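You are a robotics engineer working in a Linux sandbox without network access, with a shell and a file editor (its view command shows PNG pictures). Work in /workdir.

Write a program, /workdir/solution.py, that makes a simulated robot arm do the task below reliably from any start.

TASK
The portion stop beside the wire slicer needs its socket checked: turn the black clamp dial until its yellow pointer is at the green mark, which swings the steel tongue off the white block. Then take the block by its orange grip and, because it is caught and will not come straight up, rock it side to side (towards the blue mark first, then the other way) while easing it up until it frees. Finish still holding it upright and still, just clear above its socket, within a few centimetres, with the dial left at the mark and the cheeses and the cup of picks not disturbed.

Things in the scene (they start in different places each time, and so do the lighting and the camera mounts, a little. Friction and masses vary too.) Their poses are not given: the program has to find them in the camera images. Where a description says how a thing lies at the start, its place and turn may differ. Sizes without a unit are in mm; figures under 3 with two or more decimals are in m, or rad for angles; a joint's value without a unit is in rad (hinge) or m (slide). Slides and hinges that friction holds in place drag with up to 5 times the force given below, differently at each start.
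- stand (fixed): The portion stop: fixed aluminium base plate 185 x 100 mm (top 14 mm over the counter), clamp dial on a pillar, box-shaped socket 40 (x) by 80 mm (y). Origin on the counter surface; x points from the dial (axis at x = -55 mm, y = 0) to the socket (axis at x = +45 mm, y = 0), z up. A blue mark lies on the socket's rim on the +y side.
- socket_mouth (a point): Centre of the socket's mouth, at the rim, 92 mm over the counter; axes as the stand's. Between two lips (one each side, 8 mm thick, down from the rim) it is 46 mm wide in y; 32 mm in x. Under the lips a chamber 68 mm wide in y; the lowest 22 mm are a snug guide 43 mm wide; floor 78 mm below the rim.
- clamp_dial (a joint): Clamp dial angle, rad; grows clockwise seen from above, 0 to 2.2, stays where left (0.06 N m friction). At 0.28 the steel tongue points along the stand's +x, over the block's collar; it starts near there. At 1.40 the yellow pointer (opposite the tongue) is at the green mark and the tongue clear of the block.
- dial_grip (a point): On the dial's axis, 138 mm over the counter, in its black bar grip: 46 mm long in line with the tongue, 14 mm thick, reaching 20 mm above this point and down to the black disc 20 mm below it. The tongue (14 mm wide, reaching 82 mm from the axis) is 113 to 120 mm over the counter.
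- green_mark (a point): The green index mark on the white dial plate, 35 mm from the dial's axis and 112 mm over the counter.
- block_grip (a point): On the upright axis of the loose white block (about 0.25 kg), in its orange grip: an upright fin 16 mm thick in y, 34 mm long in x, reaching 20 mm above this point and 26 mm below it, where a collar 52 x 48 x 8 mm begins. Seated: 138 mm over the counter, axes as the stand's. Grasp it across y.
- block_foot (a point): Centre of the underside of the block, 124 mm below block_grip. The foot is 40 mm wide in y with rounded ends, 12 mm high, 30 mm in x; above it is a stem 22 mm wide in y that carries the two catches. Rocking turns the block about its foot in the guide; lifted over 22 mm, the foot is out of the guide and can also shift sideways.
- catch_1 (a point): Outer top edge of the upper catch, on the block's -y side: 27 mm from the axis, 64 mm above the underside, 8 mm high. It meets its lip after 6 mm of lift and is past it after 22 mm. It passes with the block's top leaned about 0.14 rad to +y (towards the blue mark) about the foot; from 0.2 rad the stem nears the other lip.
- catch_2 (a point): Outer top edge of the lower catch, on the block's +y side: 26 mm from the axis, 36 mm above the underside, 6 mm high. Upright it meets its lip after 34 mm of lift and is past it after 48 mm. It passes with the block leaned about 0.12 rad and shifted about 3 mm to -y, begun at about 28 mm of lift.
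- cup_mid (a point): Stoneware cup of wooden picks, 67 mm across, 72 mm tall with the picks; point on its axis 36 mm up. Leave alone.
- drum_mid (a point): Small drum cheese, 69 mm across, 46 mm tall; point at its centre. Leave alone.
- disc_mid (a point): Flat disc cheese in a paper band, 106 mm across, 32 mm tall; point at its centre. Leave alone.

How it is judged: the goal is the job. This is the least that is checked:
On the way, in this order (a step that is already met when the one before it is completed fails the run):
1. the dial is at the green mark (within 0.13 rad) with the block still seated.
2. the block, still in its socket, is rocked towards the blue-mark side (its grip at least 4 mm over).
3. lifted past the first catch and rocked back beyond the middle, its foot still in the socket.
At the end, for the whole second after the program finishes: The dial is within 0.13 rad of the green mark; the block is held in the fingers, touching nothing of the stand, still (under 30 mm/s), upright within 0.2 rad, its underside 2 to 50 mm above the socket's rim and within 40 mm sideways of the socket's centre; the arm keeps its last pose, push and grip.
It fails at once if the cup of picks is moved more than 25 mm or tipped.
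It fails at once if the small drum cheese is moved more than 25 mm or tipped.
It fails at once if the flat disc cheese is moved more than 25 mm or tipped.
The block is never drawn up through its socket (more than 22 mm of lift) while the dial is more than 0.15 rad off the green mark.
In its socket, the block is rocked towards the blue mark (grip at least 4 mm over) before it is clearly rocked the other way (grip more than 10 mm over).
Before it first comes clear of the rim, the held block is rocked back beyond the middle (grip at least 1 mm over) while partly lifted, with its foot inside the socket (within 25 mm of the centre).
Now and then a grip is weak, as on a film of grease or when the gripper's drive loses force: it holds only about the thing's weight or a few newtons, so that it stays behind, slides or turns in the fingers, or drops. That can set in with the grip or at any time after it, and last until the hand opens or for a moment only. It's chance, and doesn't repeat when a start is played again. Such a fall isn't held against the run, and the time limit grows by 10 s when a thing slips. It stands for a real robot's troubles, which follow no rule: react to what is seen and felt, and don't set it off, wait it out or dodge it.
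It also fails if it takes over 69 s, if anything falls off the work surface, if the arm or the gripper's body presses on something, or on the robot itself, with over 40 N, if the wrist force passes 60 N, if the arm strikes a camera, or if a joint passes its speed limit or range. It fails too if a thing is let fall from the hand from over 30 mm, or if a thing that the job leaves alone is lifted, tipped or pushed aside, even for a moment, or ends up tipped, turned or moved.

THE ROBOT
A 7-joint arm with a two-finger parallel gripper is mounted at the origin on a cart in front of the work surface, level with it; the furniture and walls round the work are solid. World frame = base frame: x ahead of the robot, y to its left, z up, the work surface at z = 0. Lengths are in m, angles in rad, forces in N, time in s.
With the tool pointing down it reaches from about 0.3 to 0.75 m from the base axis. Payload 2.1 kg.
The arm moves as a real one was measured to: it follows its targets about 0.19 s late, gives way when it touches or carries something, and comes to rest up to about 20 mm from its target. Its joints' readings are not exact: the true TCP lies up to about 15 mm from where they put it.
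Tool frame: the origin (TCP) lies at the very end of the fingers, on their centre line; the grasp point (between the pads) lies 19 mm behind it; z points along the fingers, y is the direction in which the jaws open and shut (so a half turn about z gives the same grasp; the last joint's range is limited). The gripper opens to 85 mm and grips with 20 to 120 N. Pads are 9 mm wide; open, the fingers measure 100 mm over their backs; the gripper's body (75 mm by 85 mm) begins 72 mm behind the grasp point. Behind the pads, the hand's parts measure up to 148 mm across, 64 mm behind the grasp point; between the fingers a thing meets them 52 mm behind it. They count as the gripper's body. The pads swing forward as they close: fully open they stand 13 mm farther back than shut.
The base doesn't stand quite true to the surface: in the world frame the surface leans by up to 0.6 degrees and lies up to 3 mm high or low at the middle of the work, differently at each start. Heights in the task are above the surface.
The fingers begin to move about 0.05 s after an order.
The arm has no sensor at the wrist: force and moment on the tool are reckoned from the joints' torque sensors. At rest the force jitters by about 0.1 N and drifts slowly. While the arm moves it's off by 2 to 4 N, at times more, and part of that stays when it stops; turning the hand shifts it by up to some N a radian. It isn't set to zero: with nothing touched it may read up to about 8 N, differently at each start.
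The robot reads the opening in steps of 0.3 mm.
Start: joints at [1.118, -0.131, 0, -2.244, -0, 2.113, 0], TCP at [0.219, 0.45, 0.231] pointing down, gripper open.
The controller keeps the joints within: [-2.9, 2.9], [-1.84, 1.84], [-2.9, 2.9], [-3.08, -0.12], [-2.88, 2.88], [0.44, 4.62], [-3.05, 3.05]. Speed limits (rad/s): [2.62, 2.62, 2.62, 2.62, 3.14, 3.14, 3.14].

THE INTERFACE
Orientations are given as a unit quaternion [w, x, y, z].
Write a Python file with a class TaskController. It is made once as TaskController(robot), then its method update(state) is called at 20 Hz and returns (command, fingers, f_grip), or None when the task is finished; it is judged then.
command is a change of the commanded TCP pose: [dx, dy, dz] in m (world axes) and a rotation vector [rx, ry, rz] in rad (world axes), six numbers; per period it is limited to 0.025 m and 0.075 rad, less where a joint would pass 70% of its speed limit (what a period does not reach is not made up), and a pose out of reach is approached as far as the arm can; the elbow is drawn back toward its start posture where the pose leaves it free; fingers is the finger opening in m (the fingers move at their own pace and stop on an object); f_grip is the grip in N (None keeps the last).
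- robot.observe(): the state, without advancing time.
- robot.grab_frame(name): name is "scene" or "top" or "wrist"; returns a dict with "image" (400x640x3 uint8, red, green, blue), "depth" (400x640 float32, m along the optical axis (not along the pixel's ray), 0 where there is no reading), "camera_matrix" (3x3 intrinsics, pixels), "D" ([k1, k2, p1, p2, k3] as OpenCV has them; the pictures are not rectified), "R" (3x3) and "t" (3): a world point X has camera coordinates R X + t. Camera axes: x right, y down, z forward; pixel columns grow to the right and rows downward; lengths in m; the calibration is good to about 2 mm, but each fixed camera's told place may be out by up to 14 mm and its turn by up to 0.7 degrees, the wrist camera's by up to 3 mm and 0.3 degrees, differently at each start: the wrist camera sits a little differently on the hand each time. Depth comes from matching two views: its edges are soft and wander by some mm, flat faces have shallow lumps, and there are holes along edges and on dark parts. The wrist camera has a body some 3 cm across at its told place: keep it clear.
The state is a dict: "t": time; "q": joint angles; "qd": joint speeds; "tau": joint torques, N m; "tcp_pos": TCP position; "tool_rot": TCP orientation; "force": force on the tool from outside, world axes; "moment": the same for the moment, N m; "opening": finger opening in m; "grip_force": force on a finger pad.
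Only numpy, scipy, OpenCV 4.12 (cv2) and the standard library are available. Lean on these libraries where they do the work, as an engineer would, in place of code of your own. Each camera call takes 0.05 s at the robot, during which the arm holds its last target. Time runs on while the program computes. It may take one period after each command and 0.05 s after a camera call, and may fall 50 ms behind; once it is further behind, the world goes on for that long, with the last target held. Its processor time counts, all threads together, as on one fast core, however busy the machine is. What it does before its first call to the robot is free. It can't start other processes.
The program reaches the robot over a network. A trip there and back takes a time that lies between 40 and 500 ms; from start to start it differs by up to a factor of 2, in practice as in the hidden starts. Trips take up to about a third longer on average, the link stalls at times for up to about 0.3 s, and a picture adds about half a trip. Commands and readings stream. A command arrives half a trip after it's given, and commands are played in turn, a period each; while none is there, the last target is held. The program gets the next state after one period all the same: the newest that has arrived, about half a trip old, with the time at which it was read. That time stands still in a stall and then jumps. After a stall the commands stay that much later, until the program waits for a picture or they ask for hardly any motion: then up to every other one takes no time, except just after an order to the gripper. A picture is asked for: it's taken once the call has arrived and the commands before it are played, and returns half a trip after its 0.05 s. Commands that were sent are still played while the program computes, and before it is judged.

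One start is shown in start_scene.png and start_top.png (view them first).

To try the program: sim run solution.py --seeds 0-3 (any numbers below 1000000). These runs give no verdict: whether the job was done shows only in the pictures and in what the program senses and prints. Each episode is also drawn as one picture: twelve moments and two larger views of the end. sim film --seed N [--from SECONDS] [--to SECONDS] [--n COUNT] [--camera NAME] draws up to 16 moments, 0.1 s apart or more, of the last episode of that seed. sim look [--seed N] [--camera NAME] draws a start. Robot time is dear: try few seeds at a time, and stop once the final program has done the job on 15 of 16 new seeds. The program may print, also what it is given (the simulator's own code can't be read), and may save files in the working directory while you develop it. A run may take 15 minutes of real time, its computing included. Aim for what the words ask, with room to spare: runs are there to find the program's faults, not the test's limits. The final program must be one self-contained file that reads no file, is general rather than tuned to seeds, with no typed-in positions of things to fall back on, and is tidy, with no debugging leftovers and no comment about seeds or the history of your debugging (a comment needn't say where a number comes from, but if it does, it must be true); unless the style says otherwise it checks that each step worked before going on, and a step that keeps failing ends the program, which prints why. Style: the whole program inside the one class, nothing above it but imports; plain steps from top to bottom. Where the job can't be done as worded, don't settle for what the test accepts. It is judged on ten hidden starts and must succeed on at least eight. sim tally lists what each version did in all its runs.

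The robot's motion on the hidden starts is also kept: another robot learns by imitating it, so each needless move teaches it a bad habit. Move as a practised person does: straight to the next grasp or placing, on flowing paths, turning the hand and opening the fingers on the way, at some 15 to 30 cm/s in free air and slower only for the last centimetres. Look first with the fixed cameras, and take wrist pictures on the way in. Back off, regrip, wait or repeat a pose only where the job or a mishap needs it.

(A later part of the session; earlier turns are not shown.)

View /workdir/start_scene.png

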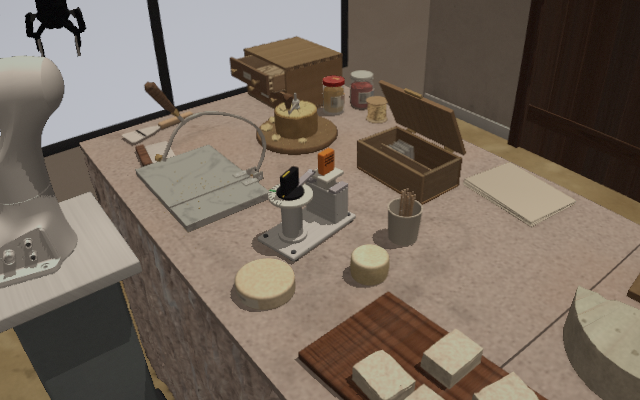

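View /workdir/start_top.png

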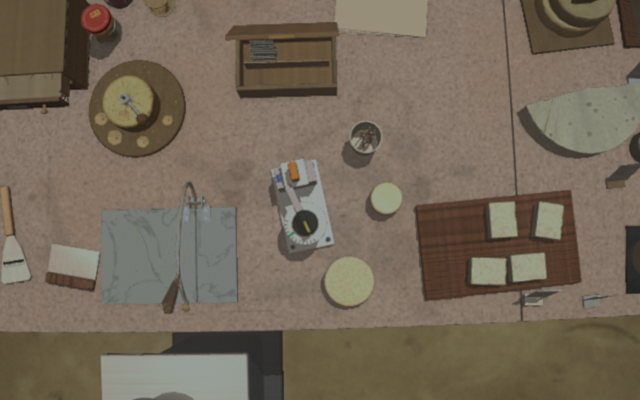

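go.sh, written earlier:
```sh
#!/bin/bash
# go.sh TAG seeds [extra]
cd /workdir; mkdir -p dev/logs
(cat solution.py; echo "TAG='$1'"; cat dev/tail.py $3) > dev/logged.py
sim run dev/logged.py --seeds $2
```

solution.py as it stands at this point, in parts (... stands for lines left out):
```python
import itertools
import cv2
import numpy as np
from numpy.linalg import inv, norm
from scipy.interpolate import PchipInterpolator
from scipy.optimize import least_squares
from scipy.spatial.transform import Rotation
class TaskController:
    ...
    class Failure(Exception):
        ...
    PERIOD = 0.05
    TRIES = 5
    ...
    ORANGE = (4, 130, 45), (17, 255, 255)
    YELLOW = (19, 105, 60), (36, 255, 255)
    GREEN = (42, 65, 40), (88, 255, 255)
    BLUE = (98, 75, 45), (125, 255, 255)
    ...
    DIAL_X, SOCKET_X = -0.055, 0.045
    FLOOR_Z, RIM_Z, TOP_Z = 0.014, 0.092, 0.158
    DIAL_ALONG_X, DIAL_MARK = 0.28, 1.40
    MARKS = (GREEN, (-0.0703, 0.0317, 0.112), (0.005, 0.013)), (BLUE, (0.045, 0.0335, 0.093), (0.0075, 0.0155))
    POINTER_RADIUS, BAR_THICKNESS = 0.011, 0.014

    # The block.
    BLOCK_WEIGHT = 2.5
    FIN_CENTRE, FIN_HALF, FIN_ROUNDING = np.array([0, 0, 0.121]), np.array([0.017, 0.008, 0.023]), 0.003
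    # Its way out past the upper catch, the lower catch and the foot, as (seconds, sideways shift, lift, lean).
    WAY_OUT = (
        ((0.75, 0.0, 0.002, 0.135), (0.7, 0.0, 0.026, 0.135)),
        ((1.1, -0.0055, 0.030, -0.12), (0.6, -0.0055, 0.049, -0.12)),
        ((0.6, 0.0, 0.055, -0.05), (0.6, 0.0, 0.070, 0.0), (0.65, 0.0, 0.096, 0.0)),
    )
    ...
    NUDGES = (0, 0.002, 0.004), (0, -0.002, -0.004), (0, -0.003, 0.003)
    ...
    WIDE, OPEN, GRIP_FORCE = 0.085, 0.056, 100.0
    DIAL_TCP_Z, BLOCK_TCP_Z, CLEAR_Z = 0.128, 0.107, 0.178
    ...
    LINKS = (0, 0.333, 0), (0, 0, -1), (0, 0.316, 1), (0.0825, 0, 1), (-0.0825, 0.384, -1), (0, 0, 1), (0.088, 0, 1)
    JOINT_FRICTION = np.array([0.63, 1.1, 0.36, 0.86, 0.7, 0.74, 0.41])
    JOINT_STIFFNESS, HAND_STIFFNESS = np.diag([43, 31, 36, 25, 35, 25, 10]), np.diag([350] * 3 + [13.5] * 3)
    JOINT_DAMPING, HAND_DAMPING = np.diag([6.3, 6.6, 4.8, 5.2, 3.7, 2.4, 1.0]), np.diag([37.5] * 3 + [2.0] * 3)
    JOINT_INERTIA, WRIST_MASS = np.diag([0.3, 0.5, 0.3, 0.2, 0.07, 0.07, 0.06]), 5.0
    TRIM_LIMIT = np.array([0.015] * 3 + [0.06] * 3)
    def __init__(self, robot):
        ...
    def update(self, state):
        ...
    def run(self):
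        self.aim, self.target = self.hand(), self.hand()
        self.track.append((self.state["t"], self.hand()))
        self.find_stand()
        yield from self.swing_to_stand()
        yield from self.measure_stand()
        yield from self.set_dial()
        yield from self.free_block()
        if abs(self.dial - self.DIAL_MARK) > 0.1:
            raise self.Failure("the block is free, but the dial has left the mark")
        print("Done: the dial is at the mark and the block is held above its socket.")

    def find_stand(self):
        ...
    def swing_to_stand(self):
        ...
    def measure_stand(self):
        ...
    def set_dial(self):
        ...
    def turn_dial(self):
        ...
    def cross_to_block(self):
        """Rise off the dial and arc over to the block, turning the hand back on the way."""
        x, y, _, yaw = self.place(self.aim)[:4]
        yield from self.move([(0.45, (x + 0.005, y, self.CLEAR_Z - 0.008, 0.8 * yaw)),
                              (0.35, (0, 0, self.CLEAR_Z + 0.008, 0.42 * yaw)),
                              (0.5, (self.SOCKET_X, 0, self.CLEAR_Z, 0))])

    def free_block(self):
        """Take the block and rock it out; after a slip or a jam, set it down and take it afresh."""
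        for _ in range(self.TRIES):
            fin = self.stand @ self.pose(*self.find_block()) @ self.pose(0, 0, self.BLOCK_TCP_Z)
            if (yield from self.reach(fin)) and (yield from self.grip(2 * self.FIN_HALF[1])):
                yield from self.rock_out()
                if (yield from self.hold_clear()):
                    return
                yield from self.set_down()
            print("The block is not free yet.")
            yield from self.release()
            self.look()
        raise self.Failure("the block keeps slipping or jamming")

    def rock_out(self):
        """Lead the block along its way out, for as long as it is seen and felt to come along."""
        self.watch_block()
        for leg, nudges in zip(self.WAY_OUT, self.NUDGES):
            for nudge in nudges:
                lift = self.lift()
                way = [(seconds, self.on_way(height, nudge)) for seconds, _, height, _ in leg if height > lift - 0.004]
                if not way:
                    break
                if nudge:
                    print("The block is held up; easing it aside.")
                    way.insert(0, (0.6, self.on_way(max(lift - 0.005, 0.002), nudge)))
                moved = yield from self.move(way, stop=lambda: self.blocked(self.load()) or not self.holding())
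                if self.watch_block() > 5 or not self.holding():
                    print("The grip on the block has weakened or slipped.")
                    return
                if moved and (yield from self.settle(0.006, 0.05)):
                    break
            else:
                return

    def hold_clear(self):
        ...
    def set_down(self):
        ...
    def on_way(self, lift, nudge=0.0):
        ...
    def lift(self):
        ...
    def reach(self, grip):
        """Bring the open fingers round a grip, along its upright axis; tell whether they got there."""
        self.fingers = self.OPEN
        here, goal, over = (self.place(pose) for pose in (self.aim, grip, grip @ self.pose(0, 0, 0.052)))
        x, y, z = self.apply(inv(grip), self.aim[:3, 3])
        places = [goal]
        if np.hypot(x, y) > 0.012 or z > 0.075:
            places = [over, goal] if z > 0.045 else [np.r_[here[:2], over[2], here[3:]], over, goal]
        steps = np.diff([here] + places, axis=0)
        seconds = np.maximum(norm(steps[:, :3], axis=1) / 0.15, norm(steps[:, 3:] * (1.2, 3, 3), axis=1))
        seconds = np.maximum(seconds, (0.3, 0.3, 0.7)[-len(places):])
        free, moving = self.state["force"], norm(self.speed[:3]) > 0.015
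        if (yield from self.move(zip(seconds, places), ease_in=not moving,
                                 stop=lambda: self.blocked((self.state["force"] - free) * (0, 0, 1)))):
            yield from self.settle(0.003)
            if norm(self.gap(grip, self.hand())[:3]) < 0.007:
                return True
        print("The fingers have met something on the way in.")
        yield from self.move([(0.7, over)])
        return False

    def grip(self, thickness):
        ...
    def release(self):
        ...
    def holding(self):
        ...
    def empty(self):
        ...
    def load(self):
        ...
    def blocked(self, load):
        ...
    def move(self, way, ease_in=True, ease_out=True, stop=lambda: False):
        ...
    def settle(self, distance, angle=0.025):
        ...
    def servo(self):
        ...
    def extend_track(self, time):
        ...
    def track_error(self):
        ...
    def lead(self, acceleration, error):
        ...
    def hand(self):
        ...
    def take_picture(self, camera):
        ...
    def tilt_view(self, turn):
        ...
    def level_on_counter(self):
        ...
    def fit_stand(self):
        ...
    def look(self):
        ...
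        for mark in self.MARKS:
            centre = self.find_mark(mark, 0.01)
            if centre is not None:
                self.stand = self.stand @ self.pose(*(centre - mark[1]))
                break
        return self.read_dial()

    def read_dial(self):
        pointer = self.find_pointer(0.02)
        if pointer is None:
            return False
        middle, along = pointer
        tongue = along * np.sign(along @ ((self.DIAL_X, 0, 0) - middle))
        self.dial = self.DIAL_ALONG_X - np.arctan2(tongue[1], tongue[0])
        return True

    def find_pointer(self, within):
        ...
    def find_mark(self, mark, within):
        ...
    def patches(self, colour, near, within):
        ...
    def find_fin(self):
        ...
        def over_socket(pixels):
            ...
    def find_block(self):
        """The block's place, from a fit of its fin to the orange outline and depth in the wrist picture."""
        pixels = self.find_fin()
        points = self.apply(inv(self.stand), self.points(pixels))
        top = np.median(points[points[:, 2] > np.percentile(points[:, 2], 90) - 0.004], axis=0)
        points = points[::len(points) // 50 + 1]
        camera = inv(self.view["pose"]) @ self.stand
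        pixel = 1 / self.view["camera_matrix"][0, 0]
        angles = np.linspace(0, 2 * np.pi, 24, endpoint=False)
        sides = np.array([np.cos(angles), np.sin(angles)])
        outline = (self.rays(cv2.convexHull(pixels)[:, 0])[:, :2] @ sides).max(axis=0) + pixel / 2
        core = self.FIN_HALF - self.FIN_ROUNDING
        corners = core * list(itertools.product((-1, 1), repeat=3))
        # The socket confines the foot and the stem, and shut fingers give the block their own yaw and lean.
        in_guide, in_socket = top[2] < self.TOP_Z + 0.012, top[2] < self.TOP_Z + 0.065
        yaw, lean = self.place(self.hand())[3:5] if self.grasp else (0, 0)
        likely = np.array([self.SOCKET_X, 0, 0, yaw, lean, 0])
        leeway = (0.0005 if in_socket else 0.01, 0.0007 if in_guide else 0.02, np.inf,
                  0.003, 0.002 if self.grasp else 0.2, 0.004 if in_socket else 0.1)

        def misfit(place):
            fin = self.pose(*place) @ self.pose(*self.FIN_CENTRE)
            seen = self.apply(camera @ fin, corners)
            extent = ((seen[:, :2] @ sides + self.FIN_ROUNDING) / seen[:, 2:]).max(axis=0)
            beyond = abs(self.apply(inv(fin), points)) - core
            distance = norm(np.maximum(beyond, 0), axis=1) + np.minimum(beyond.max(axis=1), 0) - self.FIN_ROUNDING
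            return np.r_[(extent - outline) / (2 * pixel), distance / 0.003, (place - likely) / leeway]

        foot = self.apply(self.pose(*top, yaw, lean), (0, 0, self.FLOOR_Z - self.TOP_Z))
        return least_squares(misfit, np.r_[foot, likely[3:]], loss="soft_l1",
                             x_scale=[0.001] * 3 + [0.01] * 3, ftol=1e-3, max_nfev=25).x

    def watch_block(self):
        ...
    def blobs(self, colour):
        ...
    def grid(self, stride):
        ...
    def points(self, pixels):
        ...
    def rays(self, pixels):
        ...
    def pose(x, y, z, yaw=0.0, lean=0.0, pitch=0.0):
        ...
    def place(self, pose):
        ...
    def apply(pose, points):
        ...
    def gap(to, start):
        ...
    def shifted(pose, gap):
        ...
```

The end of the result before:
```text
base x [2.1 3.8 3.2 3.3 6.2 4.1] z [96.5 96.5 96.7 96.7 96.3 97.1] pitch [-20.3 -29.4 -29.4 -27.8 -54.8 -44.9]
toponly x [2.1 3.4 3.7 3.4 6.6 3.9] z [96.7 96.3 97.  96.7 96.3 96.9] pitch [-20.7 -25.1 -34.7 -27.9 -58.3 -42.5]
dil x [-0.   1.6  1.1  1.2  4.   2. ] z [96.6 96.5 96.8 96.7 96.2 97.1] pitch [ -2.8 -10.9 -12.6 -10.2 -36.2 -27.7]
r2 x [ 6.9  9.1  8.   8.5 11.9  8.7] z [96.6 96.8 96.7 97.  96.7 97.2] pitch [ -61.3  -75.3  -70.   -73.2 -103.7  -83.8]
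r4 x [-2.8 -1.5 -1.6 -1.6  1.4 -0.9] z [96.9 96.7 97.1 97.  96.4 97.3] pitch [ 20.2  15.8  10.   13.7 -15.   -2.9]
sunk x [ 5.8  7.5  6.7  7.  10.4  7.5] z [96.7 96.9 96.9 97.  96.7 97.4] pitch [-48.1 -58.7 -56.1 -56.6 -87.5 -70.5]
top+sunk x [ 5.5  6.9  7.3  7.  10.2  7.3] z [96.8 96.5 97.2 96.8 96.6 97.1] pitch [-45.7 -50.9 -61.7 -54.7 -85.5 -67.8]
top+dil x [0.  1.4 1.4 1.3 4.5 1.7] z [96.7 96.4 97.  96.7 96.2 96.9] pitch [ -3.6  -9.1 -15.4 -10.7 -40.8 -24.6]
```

```bash
cd /workdir; python3 - <<'E'
s=open('solution.py').read()
def rep(a,b):
    global s
    assert s.count(a)==1,a
    s=s.replace(a,b)
rep("+ pixel / 2","+ pixel");rep("0.023]), 0.003","0.023]), 0.0033")
rep("    def read_dial(self):",'''    def dial_seen_at_mark(self, within):
        return self.look() and abs(self.dial - self.DIAL_MARK) < within

    def read_dial(self):''')
rep("""        seconds = np.maximum(norm(steps[:, :3], axis=1) / 0.15, norm(steps[:, 3:] * (1.2, 3, 3), axis=1))
        seconds = np.maximum(seconds, (0.3, 0.3, 0.7)[-len(places):])
""","""        seconds = np.maximum(norm(steps[:, :3], axis=1) / 0.15, norm(steps[:, 3:] * (1.2, 3, 3), axis=1)).clip(0.2)
        seconds[-1] = max(seconds[-1], norm(steps[-1, :3]) / 0.078)
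""")
open('solution.py','w').write(s)
E
cat > dev/cases.py <<'E'
CASES={'4316':('block',.083,2,.0175),'4772':('block',.088,999,.0165),'1082':('block',.060,8,.022),'9728':('none',.3,999,.03)}
_re=TaskController.reach
def _reach(s,g):
    s.k=getattr(s,'k',0)+1
    return _re(s,g@s.pose(0,.031*(s.id.endswith('9728') and s.k in(1,3)),0))
TaskController.reach=_reach
E
dev/go.sh h 0-3 "dev/fault.py dev/cases.py" | cut -c1-150 | awk '/^seed/{c=0;s=$2} {c++} c<3||c>12||s=="3:"'
```

```text
seed 0: ran (28.67 s, 0.05 s of it while the program computed)
  peaks (forces smoothed over 0.04 s; joint_speed as a share of its limit): {'wrist_N': 8.73, 'joint_speed': 0.42}
    The grip on the block has weakened or slipped.
    11.95 look True [-0.7 -0.9 -0.2] dial 1.395 hand [ 45.4  -1.2 121.4  -2.3  -1.   -8.1] open 15.2 gf 33
          moved 1.0 foot [ 0.6  0.5  1.2 -2.5 -0.3 -3.8]
    The block is not free yet.
    12.32 look False [-0.1 -0.1 -0.1] dial 1.395 hand [ 45.9  -0.1 120.7  -1.4  -2.8  -7.7] open 49.7 gf 0
          block [ 0.2  0.   1.  -0.1  3.6  2.2] in hand 
    13.22 look True [ 0.  -0.1 -0.1] dial 1.391 hand [ 44.3   0.1 122.2   1.3   1.4   2.2] open 13.0 gf 99
          block [0.4 1.5 1.1 1.  2.1 3.5] in hand [   1.4    1.6 -107.1   -0.3    0.7    1.3]
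          moved inf foot [0.4 1.5 1.1 1.  2.1 3.5]
    14.85 look True [0.6 0.9 0.4] dial 1.392 hand [ 43.4  10.2 146.6   0.1 137.   -3. ] open 13.0 gf 98
          moved 0.0 foot [  0.1  -2.9  26.4  -0.2 137.7  -1.7]
    16.73 look True [-2.  -3.1 -1.5] dial 1.398 hand [  44.6  -15.4  169.9    1.6 -123.     1. ] open 13.0 gf 98
          moved 1.0 foot [   0.9   -0.7   49.8    1.3 -122.2    2.3]
    FAULT block 0.083 2 18.43
    18.77 look True [0.8 0.4 0.7] dial 1.396 hand [ 43.8  -1.3 219.2   2.1  -4.1  -6.3] open 13.0 gf 98
          block [-0.4  1.9 69.   2.2 -3.9  4.9] in hand [  -0.     2.6 -136.2    0.1    0.2   11.1]
          moved 31.0 foot [-0.4  1.9 69.   2.2 -3.9  4.9]
    The grip on the block has weakened or slipped.
    19.20 look True [-0.  -0.1  0. ] dial 1.401 hand [ 44.5  -1.7 220.7   1.4  -3.5 -10.8] open 0.0 gf 0
          block [ -0.5 -35.9  27.6   1.4  -4.2  -3.6] in hand [  -1.9  -34.9 -178.9    0.    -0.7    7.2]
          moved 41.0 foot [ -0.5 -35.9  27.6   1.4  -4.2  -3.6]
    The block is not free yet.
    19.68 look True [0.1 0.  0.1] dial 1.393 hand [ 42.2  -2.  216.8   0.9  -3.6  -5.2] open 49.7 gf 0
          block [  0.   -0.9  13.4  -0.1 313.9   0.6] in hand 
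    22.11 look True [2.2 4.1 0.5] dial 1.388 hand [ 44.2  23.5 129.   -2.7 320.1  -2.4] open 13.6 gf 98
          block [ -0.2  -6.5  18.6  -2.5 319.8  -0.9] in hand [   0.5    1.8 -100.9    0.2   -0.3    1.4]
          moved inf foot [ -0.2  -6.5  18.6  -2.5 319.8  -0.9]
    22.99 look True [-0.9 -1.5 -0.1] dial 1.395 hand [ 45.4  14.7 140.9  -3.4 132.   -2.2] open 13.6 gf 98
          moved 0.0 foot [  1.    3.2  26.6  -3.2 131.7  -0.8]
    24.88 look True [-1.9 -2.8 -1.1] dial 1.399 hand [  45.5  -14.9  163.7   -0.7 -121.4    0.1] open 13.6 gf 98
          moved 1.0 foot [   0.9   -0.9   49.7   -0.6 -121.7    1.5]
    26.92 look True [0.6 0.4 0.5] dial 1.397 hand [ 44.1  -1.1 211.2   1.5  -2.7  -3.2] open 13.6 gf 97
          moved 1.0 foot [-0.1  1.  96.3  1.7 -3.  -1.8]
    27.27 look True [ 0.  -0.1  0.1] dial 1.399 hand [ 43.7  -1.  211.2   1.5  -2.8  -1.9] open 13.6 gf 97
          moved 1.0 foot [-0.7  1.1 96.3  1.7 -3.1 -0.5]
    Done: the dial is at the mark and the block is held above its socket.
    id h_4316 delay 0.142 t 26.7333
seed 1: ran (26.5 s, 0.05 s of it while the program computed)
  peaks (forces smoothed over 0.04 s; joint_speed as a share of its limit): {'wrist_N': 9.42, 'joint_speed': 0.39}
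    13.12 look True [-4.2 -2.2 -1.4] dial 1.384 hand [  46.7  -14.4  167.8    2.8 -120.8   -0.3] open 13.3 gf 99
          moved 1.0 foot [   1.7   -2.4   49.8    2.5 -121.6    1.6]
    FAULT block 0.088 999 14.88
    15.10 look True [1.3 0.9 1.1] dial 1.383 hand [ 44.5  -0.7 215.6  -0.8   2.3  -5.9] open 13.3 gf 98
          moved 1.0 foot [ 0.1 -1.5 96.9 -1.1  1.5 -4.1]
    15.22 look True [-0.1  0.   0.1] dial 1.385 hand [ 44.9  -1.2 219.3  -1.    5.   -8.4] open 13.3 gf 98
          block [ -1.  -31.   37.1  -1.2   4.2  -5.8] in hand [  -2.3  -29.  -168.3   -0.2   -0.8    2.6]
          moved 66.0 foot [ -1.  -31.   37.1  -1.2   4.2  -5.8]
    The block is not free yet.
    15.51 look True [-0.  -0.2 -0. ] dial 1.379 hand [ 44.1  -0.1 217.3  -0.9   1.8  -5.5] open 42.4 gf 0
          block [  0.3  -9.3  23.7  -0.1 -60.8   2. ] in hand 
    The block is not free yet.
    17.48 look True [ 0. -0. -0.] dial 1.379 hand [ 44.8 -15.3 145.2   0.9 -56.6   1.2] open 47.3 gf 0
          block [  0.1  -6.8  15.2  -0.3 363.3   0.1] in hand 
    20.37 look True [ 5.7  4.2 -0.4] dial 1.376 hand [ 40.8  26.8 128.   -1.3 361.8  -3.4] open 13.6 gf 98
          block [ -0.2 -10.4  19.   -1.5 360.8  -2.3] in hand [   3.7   -1.2 -102.    -0.2   -1.     1.2]
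          moved inf foot [ -0.2 -10.4  19.   -1.5 360.8  -2.3]
    21.19 look True [-2.1 -2.6  0.5] dial 1.373 hand [ 42.4  19.3 140.2  -1.2 144.8   3.5] open 13.6 gf 98
          moved 1.0 foot [  0.7   3.4  25.4  -1.4 143.8   4.7]
    23.02 look True [-4.5 -2.3 -1.3] dial 1.383 hand [  42.6  -13.6  164.4    3.3 -118.3    3.4] open 13.6 gf 98
          moved 1.0 foot [   0.9   -2.7   49.     3.1 -119.3    4.7]
    25.00 look True [1.2 0.8 1.2] dial 1.388 hand [ 41.4  -0.4 212.6  -1.2   4.6  -4.9] open 13.6 gf 98
          moved 1.0 foot [ 0.6 -2.1 96.6 -1.3  3.6 -3.7]
    25.12 look True [-0.1 -0.1 -0.1] dial 1.387 hand [ 41.2   0.  213.   -1.2   3.9  -4.2] open 13.6 gf 98
          moved 1.0 foot [ 0.3 -1.6 97.  -1.4  2.9 -3. ]
    Done: the dial is at the mark and the block is held above its socket.
    id h_4772 delay 0.1 t 24.8667
seed 2: ran (29.65 s)
  peaks (forces smoothed over 0.04 s; joint_speed as a share of its limit): {'wrist_N': 7.87, 'joint_speed': 0.41}
    13.59 look True [-2.9 -2.7 -1.6] dial 1.383 hand [  47.1  -15.2  168.3    2.9 -124.5   -1.5] open 13.3 gf 98
          moved 0.7 foot [   1.9   -0.8   50.4    2.7 -123.9    0.6]
    FAULT block 0.06 8 14.64
    15.51 look True [1.  0.3 0.7] dial 1.389 hand [ 43.6  -2.3 212.3   1.7  -2.6  -1.2] open 7.3 gf 99
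          block [-0.3  0.  53.8  1.4 -3.1 -3.9] in hand [   0.9    2.  -144.5   -0.3   -0.5   -2.7]
          moved 40.0 foot [-0.3  0.  53.8  1.4 -3.1 -3.9]
    The grip on the block has weakened or slipped.
    The block is not free yet.
    15.93 look True [-0.  -0.3  0.3] dial 1.385 hand [ 43.8  -2.  213.9   1.7  -2.7  -0.8] open 49.7 gf 0
          block [   0.9   13.    39.3    0.9 -470.8    6.9] in hand 
    The block is not free yet.
    19.39 look True [-0. -0. -0.] dial 1.386 hand [  46.8  -34.4  148.9    2.8 -472.7    1.3] open 49.7 gf 0
          block [ -1.4  -0.8   9.3   0.5 301.4 -14.9] in hand 
    23.36 look True [3.  4.5 0.2] dial 1.377 hand [ 41.6  22.8 129.3  -3.2 308.5 -25.8] open 13.6 gf 98
          block [  0.4  -6.7  18.1  -3.8 307.8   2.4] in hand [   1.3    1.4 -101.6   -0.5   -0.7   28.4]
          moved inf foot [  0.4  -6.7  18.1  -3.8 307.8   2.4]
    24.23 look True [-0.9 -1.2  0.4] dial 1.379 hand [ 41.1  16.5 138.9  -2.2 134.5 -28.3] open 13.6 gf 98
          moved 0.0 foot [  0.3   4.3  24.2  -2.7 133.8  -0. ]
    26.13 look True [-2.9 -2.9 -1.3] dial 1.384 hand [  42.1  -13.1  164.1    1.9 -118.6  -26.5] open 13.6 gf 98
          moved 0.0 foot [   1.1    0.4   49.5    1.3 -119.3    1.9]
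    28.15 look True [0.9 0.1 0.7] dial 1.399 hand [ 40.2  -0.2 211.8   2.3   1.5 -30. ] open 13.6 gf 98
          moved 0.0 foot [-0.4  1.1 96.3  1.8  0.8 -1.6]
    28.32 look True [ 0.  -0.3  0. ] dial 1.403 hand [ 39.8   0.2 212.    2.4   1.3 -29.1] open 13.6 gf 98
          moved 0.0 foot [-0.9  1.5 96.5  1.8  0.6 -0.7]
    Done: the dial is at the mark and the block is held above its socket.
    id h_1082 delay 0.133 t 27.9833
seed 3: ran (21.19 s, 0.07 s of it while the program computed)
  peaks (forces smoothed over 0.04 s; joint_speed as a share of its limit): {'wrist_N': 28.78, 'joint_speed': 0.39}
  printed:
    3.69 fit True [ -4.    4.9   3.6 -14.1   0.   -0. ] dial 0.1918576027061647
    The fingers have met something on the way in.
    5.54 look True [ 0.6  1.3 -0.7] dial 0.184 hand [-56.4  28.4 182.5  88.4  -0.7  -0. ] open 56.1 gf 0
    The dial is not at the mark yet.
    8.88 look True [ 1.8 -0.6  0.5] dial 1.379 hand [  -55.4    -2.    126.3 -1114.9    15.7     5.8] open 10.6 gf 103
    10.63 look True [-1.7 -0.6  1.6] dial 1.393 hand [ 46.2  -2.  173.4  -7.3  -3.9 -17.7] open 56.1 gf 0
          block [-0.  -0.1  0.3 -0.  -3.3 -0.5] in hand 
    The fingers have met something on the way in.
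    The block is not free yet.
    12.28 look True [ 0.6 -0.1 -0.1] dial 1.390 hand [ 43.3  29.8 173.9  -6.1  -6.6  -5.4] open 56.1 gf 0
          block [-0.3 -0.1  0.2  0.2  6.3 -2.6] in hand 
    13.97 look True [0.8 0.3 0.2] dial 1.385 hand [ 43.6   0.7 118.5   0.7   2.8  -5.5] open 13.3 gf 98
          block [-0.3  1.2  0.5  0.5  3.4 -2.5] in hand [   0.5    0.8 -104.    -0.2    0.6    3. ]
          moved inf foot [-0.3  1.2  0.5  0.5  3.4 -2.5]
    15.62 look True [ 0.8  1.2 -0. ] dial 1.382 hand [ 43.9  11.  146.4  -0.2 136.6  -6.2] open 13.3 gf 99
          moved 1.0 foot [ -0.   -2.4  29.2  -0.4 137.2  -3.2]
    17.52 look True [-3.6 -2.6 -0.8] dial 1.392 hand [  46.1  -15.2  166.6    1.5 -121.4   -0.6] open 13.3 gf 99
          moved 1.0 foot [   1.6   -1.7   49.5    1.3 -120.8    2.4]
    19.57 look True [0.4 0.7 0.5] dial 1.387 hand [ 44.3  -1.1 214.4   1.4  -1.2  -5.4] open 13.3 gf 99
          moved 1.0 foot [ 0.3 -0.1 96.4  1.2 -0.6 -2.4]
    19.77 look True [-0.  -0.1 -0.3] dial 1.390 hand [ 44.   -0.7 214.8   1.4  -1.8  -4.5] open 13.3 gf 99
          moved 1.0 foot [-0.1  0.3 96.9  1.2 -1.2 -1.5]
    Done: the dial is at the mark and the block is held above its socket.
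    id h_9728 delay 0.142 t 19.375
seed 0 drawn, picture: /workdir/pics/film_24_0.png
seed 1 drawn, picture: /workdir/pics/film_24_1.png
seed 2 drawn, picture: /workdir/pics/film_24_2.png
seed 3 drawn, picture: /workdir/pics/film_24_3.png
4 run
```

```bash
cd /workdir; python3 - <<'E'
s=open('solution.py').read()
def rep(a,b):
    global s
    assert s.count(a)==1,a
    s=s.replace(a,b)
def between(a,b,new):
    global s
    i=s.index(a);j=s.index(b,i);s=s[:i]+new+s[j:]
between("    def free_block(self):","    def rock_out",'''    def free_block(self):
        """Take the block and rock it out; after a slip or a jam, set it down and take it afresh."""
        block = self.find_block()
        for _ in range(self.TRIES):
            fin = self.stand @ self.pose(*block) @ self.pose(0, 0, self.BLOCK_TCP_Z)
            if (yield from self.reach(fin)) and (yield from self.grip(2 * self.FIN_HALF[1])):
                yield from self.rock_out()
                if (yield from self.hold_clear()):
                    return
                yield from self.set_down()
            print("The block needs a new grip.")
            yield from self.release()
            block = yield from self.find_resting_block()
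        raise self.Failure("the block keeps slipping or jamming")

    def find_resting_block(self):
        """The loose block's place, once it is seated or has stopped tumbling in its socket."""
        before = np.full(6, np.inf)
        for _ in range(8):
            self.look()
            block = self.find_block()
            if block[2] < self.FLOOR_Z + 0.002 or np.allclose(block, before, atol=[0.003] * 3 + [0.025] * 3, rtol=0):
                break
            before = block
            for _ in range(4):
                yield self.servo()
        return block

''')
rep("""                way = [(seconds, self.on_way(height, nudge)) for seconds, _, height, _ in leg if height > lift - 0.004]
                if not way:
                    break
                if nudge:
                    print("The block is held up; easing it aside.")
                    way.insert(0, (0.6, self.on_way(max(lift - 0.005, 0.002), nudge)))
""","""                way = [[seconds, self.on_way(height, nudge)] for seconds, _, height, _ in leg if height > lift - 0.004]
                if not way:
                    break
                if nudge:
                    print("The block is held up; easing it aside.")
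                    way.insert(0, [0.6, self.on_way(max(lift - 0.005, 0.002), nudge)])
                way[0][0] = max(way[0][0], 4 * abs(way[0][1][4] - self.place(self.aim)[4]))  # if taken askew
""")
rep('''        print("Done: the dial is at the mark and the block is held above its socket.")''','''        print(f"Done: the dial is {self.dial - self.DIAL_MARK:+.3f} rad from the mark and the block is held "
              f"{1000 * (self.FLOOR_Z + self.lift() - self.RIM_Z):.0f} mm above the rim.")''')
open('solution.py','w').write(s)
E
dev/go.sh i 4-9 | cut -c1-150 | grep -v "block \["
```

```text
seed 4: ran (18.38 s)
  peaks (forces smoothed over 0.04 s; joint_speed as a share of its limit): {'wrist_N': 8.02, 'joint_speed': 0.41}
  printed:
    3.36 fit True [10.3 -3.2  6.  33.3  0.  -0. ] dial 0.34114093398918455
    6.67 look True [ 0.4  0.1 -0.2] dial 1.376 hand [  -54.8    -3.5   126.7 -1113.2    15.1     9.2] open 10.9 gf 104
    8.40 look True [-0.8 -1.5  0.8] dial 1.389 hand [ 46.7   1.1 174.  -11.8  -5.2 -18.9] open 56.1 gf 0
    9.88 look True [ 0.1  0.4 -0.1] dial 1.387 hand [ 45.3  -1.  120.4   1.6  -6.5  -7. ] open 13.3 gf 99
          moved inf foot [-0.1  0.5  0.2  1.1 -6.1 -1.5]
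    11.50 look True [1.  0.5 0.3] dial 1.384 hand [ 44.7  11.4 145.   -1.5 134.5  -8. ] open 13.0 gf 101
          moved 5.0 foot [ -0.2  -2.   20.1  -1.4 134.5  -2.1]
    The block is held up; easing it aside.
    12.97 look True [ 0.1 -0.   0. ] dial 1.383 hand [ 45.1  15.7 150.4   0.9 135.5  -6.5] open 13.0 gf 102
          moved 0.0 foot [ -0.    2.2  25.5   1.  135.5  -0.6]
    14.84 look True [-2.8 -2.5 -1.1] dial 1.392 hand [  47.1  -16.1  173.7    0.8 -121.3   -3.8] open 13.0 gf 102
          moved 0.0 foot [   1.7   -1.    49.1    0.9 -121.3    2. ]
    16.87 look True [1.4 1.1 0.7] dial 1.387 hand [ 44.1  -1.7 221.5   1.2  -2.4  -7.3] open 13.0 gf 102
          moved 1.0 foot [-0.9  0.2 95.8  1.3 -2.4 -1.4]
    17.04 look True [ 0.  -0.2  0.2] dial 1.394 hand [ 43.7  -1.5 221.5   1.2  -2.6  -6.4] open 13.0 gf 102
          moved 1.0 foot [-1.4  0.4 95.8  1.3 -2.5 -0.5]
    Done: the dial is -0.006 rad from the mark and the block is held 18 mm above the rim.
    id i_7014 delay 0.133 t 16.6917
seed 5: ran (17.08 s, 0.05 s of it while the program computed)
  peaks (forces smoothed over 0.04 s; joint_speed as a share of its limit): {'wrist_N': 9.28, 'joint_speed': 0.4}
  printed:
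    3.39 fit True [ -1.3  -6.2   2.9 -16.3   0.   -0. ] dial 0.09846583571194606
    6.86 look True [ 2.1  2.5 -0.2] dial 1.364 hand [  -55.3    -3.5   126.2 -1107.5    11.      1.4] open 10.9 gf 104
    8.57 look True [-3.1 -2.6  1. ] dial 1.375 hand [ 48.6   0.8 173.5 -11.7  -5.2 -11.3] open 56.1 gf 0
    10.04 look True [ 0.6  1.  -0. ] dial 1.371 hand [ 44.9  -0.3 118.4  -0.1  -3.8  -1.7] open 13.6 gf 98
          moved inf foot [-0.1  1.5 -0.1 -0.4 -3.3 -1.3]
    11.66 look True [ 1.1  0.4 -0.1] dial 1.370 hand [ 44.7  10.9 145.4  -0.6 135.5  -4.1] open 13.6 gf 98
          moved 0.0 foot [ -0.   -1.8  27.6  -0.9 136.   -3.7]
    13.53 look True [-3.1 -2.2 -1. ] dial 1.379 hand [  46.9  -15.8  167.3    3.1 -123.9    0.3] open 13.6 gf 98
          moved 1.0 foot [   1.7   -1.5   49.8    2.8 -123.4    0.8]
    15.54 look True [ 1.1 -0.4  0.7] dial 1.375 hand [ 44.   -0.7 214.5   1.6  -2.7  -2. ] open 13.6 gf 98
          moved 1.0 foot [-0.9  1.  96.   1.2 -2.2 -1.6]
    15.70 look True [-0.2  0.1  0.1] dial 1.378 hand [ 43.9  -0.7 214.6   1.6  -3.   -1.2] open 13.6 gf 98
          moved 1.0 foot [-1.1  1.  96.1  1.2 -2.5 -0.8]
    Done: the dial is -0.022 rad from the mark and the block is held 18 mm above the rim.
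    id i_145 delay 0.125 t 15.375
seed 6: ran (17.23 s)
  peaks (forces smoothed over 0.04 s; joint_speed as a share of its limit): {'wrist_N': 8.48, 'joint_speed': 0.39}
  printed:
    3.47 fit True [ 5.3  2.1  8.6 92.1  0.  -0. ] dial 0.25441064635056615
    6.85 look True [-0.1 -0.3  0.4] dial 1.391 hand [  -54.5    -4.9   126.3 -1119.5    11.2     9.9] open 10.6 gf 103
    8.59 look True [-1.4 -0.2  0.4] dial 1.401 hand [ 47.   -2.3 174.4  -7.9  -2.1 -16.2] open 56.1 gf 0
    10.18 look False [ 0.3  0.6 -0.1] dial 1.401 hand [ 45.7  -0.5 119.5   1.1  -3.6  -2.2] open 13.3 gf 98
          moved inf foot [ 0.1  1.5  0.4  0.9 -2.9  0.3]
    11.81 look True [ 1.3  1.  -0.1] dial 1.393 hand [ 45.2   9.7 145.7  -0.4 136.4  -6.8] open 13.3 gf 98
          moved 0.0 foot [ -0.   -2.9  27.3  -0.6 137.1  -4.4]
    13.68 look True [-2.7 -2.8 -1.5] dial 1.400 hand [  47.2  -15.8  168.3    2.6 -122.6   -1.6] open 13.3 gf 98
          moved 1.0 foot [   1.5   -1.3   50.2    2.4 -121.9    0.9]
    15.72 look True [0.9 0.7 1.6] dial 1.397 hand [ 44.5  -2.1 214.    0.8  -3.4  -3.8] open 13.3 gf 98
          moved 1.0 foot [-1.  -0.1 94.9  0.6 -2.7 -1.3]
    15.89 look True [ 0.1 -0.2 -0.2] dial 1.400 hand [ 44.1  -1.8 214.4   0.8  -3.7  -3. ] open 13.3 gf 98
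          moved 1.0 foot [-1.4  0.3 95.3  0.6 -3.1 -0.5]
    Done: the dial is -0.000 rad from the mark and the block is held 17 mm above the rim.
    id i_3573 delay 0.133 t 15.5333
seed 7: ran (16.79 s)
  peaks (forces smoothed over 0.04 s; joint_speed as a share of its limit): {'wrist_N': 6.19, 'joint_speed': 0.41}
  printed:
    3.27 fit True [ -1.3  -5.1   9.3 -14.2   0.   -0. ] dial 0.49990379353068537
    6.50 look True [-0.4  1.1 -0.8] dial 1.370 hand [  -53.9    -2.9   127.9 -1111.8    13.6     1.7] open 10.6 gf 103
    8.23 look True [-0.5 -2.4  1.3] dial 1.380 hand [ 46.5   1.1 173.3 -13.  -12.2 -14.1] open 56.1 gf 0
    9.71 look True [0.9 1.2 0.2] dial 1.375 hand [ 44.2  -0.5 119.1  -0.6  -4.6  -5. ] open 13.3 gf 99
          moved inf foot [-0.3  0.3 -0.1 -0.9 -4.4 -4.4]
    11.35 look True [0.8 0.9 0.3] dial 1.371 hand [ 44.4  11.9 145.7  -3.8 134.   -4.2] open 13.3 gf 99
          moved 2.0 foot [ -0.2  -1.9  27.4  -4.1 134.3  -3.7]
    13.23 look True [-3.5 -3.2 -1.7] dial 1.382 hand [  47.3  -13.8  168.8    2.6 -124.8    0.6] open 13.3 gf 99
          moved 2.0 foot [   2.2   -0.4   50.5    2.3 -124.5    1.2]
    15.28 look True [1.5 0.2 1.4] dial 1.379 hand [ 43.7  -0.3 214.6   2.4  -3.2  -2.6] open 13.3 gf 99
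          moved 1.0 foot [-1.   0.3 95.4  2.1 -2.9 -2. ]
    15.45 look True [ 0.  -0.1  0.1] dial 1.375 hand [ 43.4  -0.1 214.7   2.4  -3.4  -1.7] open 13.3 gf 99
          moved 1.0 foot [-1.5  0.5 95.4  2.1 -3.1 -1.1]
    Done: the dial is -0.025 rad from the mark and the block is held 17 mm above the rim.
    id i_9101 delay 0.133 t 15.0833
seed 8: ran (16.37 s)
  peaks (forces smoothed over 0.04 s; joint_speed as a share of its limit): {'wrist_N': 10.33, 'joint_speed': 0.37}
  printed:
    3.25 fit True [ 2.5  2.7  3.5  5.4  0.  -0. ] dial 0.35960797099401026
    6.39 look True [-0.3  0.5  0.6] dial 1.356 hand [  -54.9    -0.8   125.1 -1105.6     5.8    10.3] open 10.9 gf 105
    8.03 look True [ 0.4 -0.6  0.2] dial 1.363 hand [ 43.3  -0.1 174.8 -16.1  -2.8 -10.8] open 56.1 gf 0
    9.47 look False [ 0.4  0.9 -0.1] dial 1.363 hand [ 45.9  -0.  118.6   0.1   0.1  -4.9] open 13.3 gf 99
          moved inf foot [ 0.1 -0.1  0.7 -0.2 -0.2  0.7]
    11.07 look True [1.6 0.8 0.1] dial 1.360 hand [ 44.9  12.3 143.7  -1.8 137.2 -10. ] open 13.3 gf 98
          moved 1.0 foot [ -0.4  -1.9  26.8  -2.2 137.   -4.5]
    12.91 look True [-3.6 -1.6 -0.8] dial 1.368 hand [  47.3  -14.4  166.3    3.5 -121.7   -4.1] open 13.3 gf 98
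          moved 0.0 foot [   1.4   -1.8   49.1    3.1 -122.     1.5]
    14.90 look True [0.9 0.  0.8] dial 1.368 hand [ 44.9   0.1 213.7  -0.1   0.5  -7.1] open 13.3 gf 98
          moved 0.0 foot [-0.7  0.  95.8 -0.5  0.2 -1.5]
    15.04 look True [-0.  -0.1 -0.5] dial 1.366 hand [ 44.6   0.4 214.6  -0.1  -0.   -6.5] open 13.3 gf 98
          moved 0.0 foot [-1.   0.4 96.7 -0.5 -0.3 -0.9]
    Done: the dial is -0.034 rad from the mark and the block is held 19 mm above the rim.
    id i_253 delay 0.108 t 14.7583
seed 9: ran (18.52 s)
  peaks (forces smoothed over 0.04 s; joint_speed as a share of its limit): {'wrist_N': 6.44, 'joint_speed': 0.37}
  printed:
    3.58 fit True [-15.6 -10.6   4.7  59.    0.   -0. ] dial 0.39003024899895555
    6.90 look True [1.9 0.2 0.2] dial 1.375 hand [  -56.5    -2.5   125.  -1111.1     4.3    14.9] open 10.9 gf 104
    8.62 look True [-1.  -0.6  0.1] dial 1.380 hand [ 45.2  -0.8 175.2  -8.7  11.8 -13.2] open 56.1 gf 0
    10.08 look False [-0.2  0.5 -0.2] dial 1.380 hand [ 45.9  -0.8 121.5  -3.5   2.4  -2.4] open 13.0 gf 99
          moved inf foot [ 0.1  0.9  0.9 -3.9  2.9  0.8]
    10.30 look False [ 0.   0.  -0.1] dial 1.380 hand [ 45.7  -1.1 121.5  -2.2   3.8  -1.2] open 14.5 gf 46
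          moved 0.0 foot [-0.3  0.5  1.  -2.6  4.3  2. ]
    The grip on the block has weakened or slipped.
    The block needs a new grip.
    10.67 look False [ 0.1 -0.1  0.1] dial 1.380 hand [ 45.9  -0.8 121.6   1.9   6.6   0.6] open 49.4 gf 0
    11.53 look True [ 0.   0.  -0.1] dial 1.380 hand [ 45.1  -0.2 121.9   1.9   8.3  -1.8] open 13.0 gf 99
          moved inf foot [-0.   0.9  1.2  1.5  8.8 -0.1]
    13.15 look True [1.4 1.2 0.1] dial 1.381 hand [ 44.4   9.8 147.7  -1.1 138.6  -5. ] open 13.0 gf 98
          moved 1.3 foot [ -0.4  -3.   27.7  -1.5 139.2  -3.3]
    15.02 look True [-3.2 -2.3 -0.1] dial 1.389 hand [  46.7  -17.7  168.2    3.6 -120.5    0.4] open 13.0 gf 98
          moved 0.0 foot [   1.3   -2.9   48.5    3.2 -119.9    2.2]
    17.02 look True [ 1.1  0.9 -0. ] dial 1.383 hand [ 44.6  -2.2 217.1  -0.6  -2.4  -4.5] open 13.0 gf 98
          moved 1.0 foot [-0.3  0.1 96.4 -0.9 -1.8 -2.7]
    17.19 look True [ 0.1 -0.   0.1] dial 1.386 hand [ 44.3  -2.  217.2  -0.6  -2.9  -3.7] open 13.0 gf 98
          moved 1.0 foot [-0.6  0.3 96.5 -0.9 -2.4 -2. ]
    Done: the dial is -0.014 rad from the mark and the block is held 18 mm above the rim.
    id i_1620 delay 0.125 t 16.8667
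seed 4 drawn, picture: /workdir/pics/film_30_4.png
seed 5 drawn, picture: /workdir/pics/film_30_5.png
seed 6 drawn, picture: /workdir/pics/film_30_6.png
seed 7 drawn, picture: /workdir/pics/film_30_7.png
seed 8 drawn, picture: /workdir/pics/film_30_8.png
seed 9 drawn, picture: /workdir/pics/film_30_9.png
6 run
```

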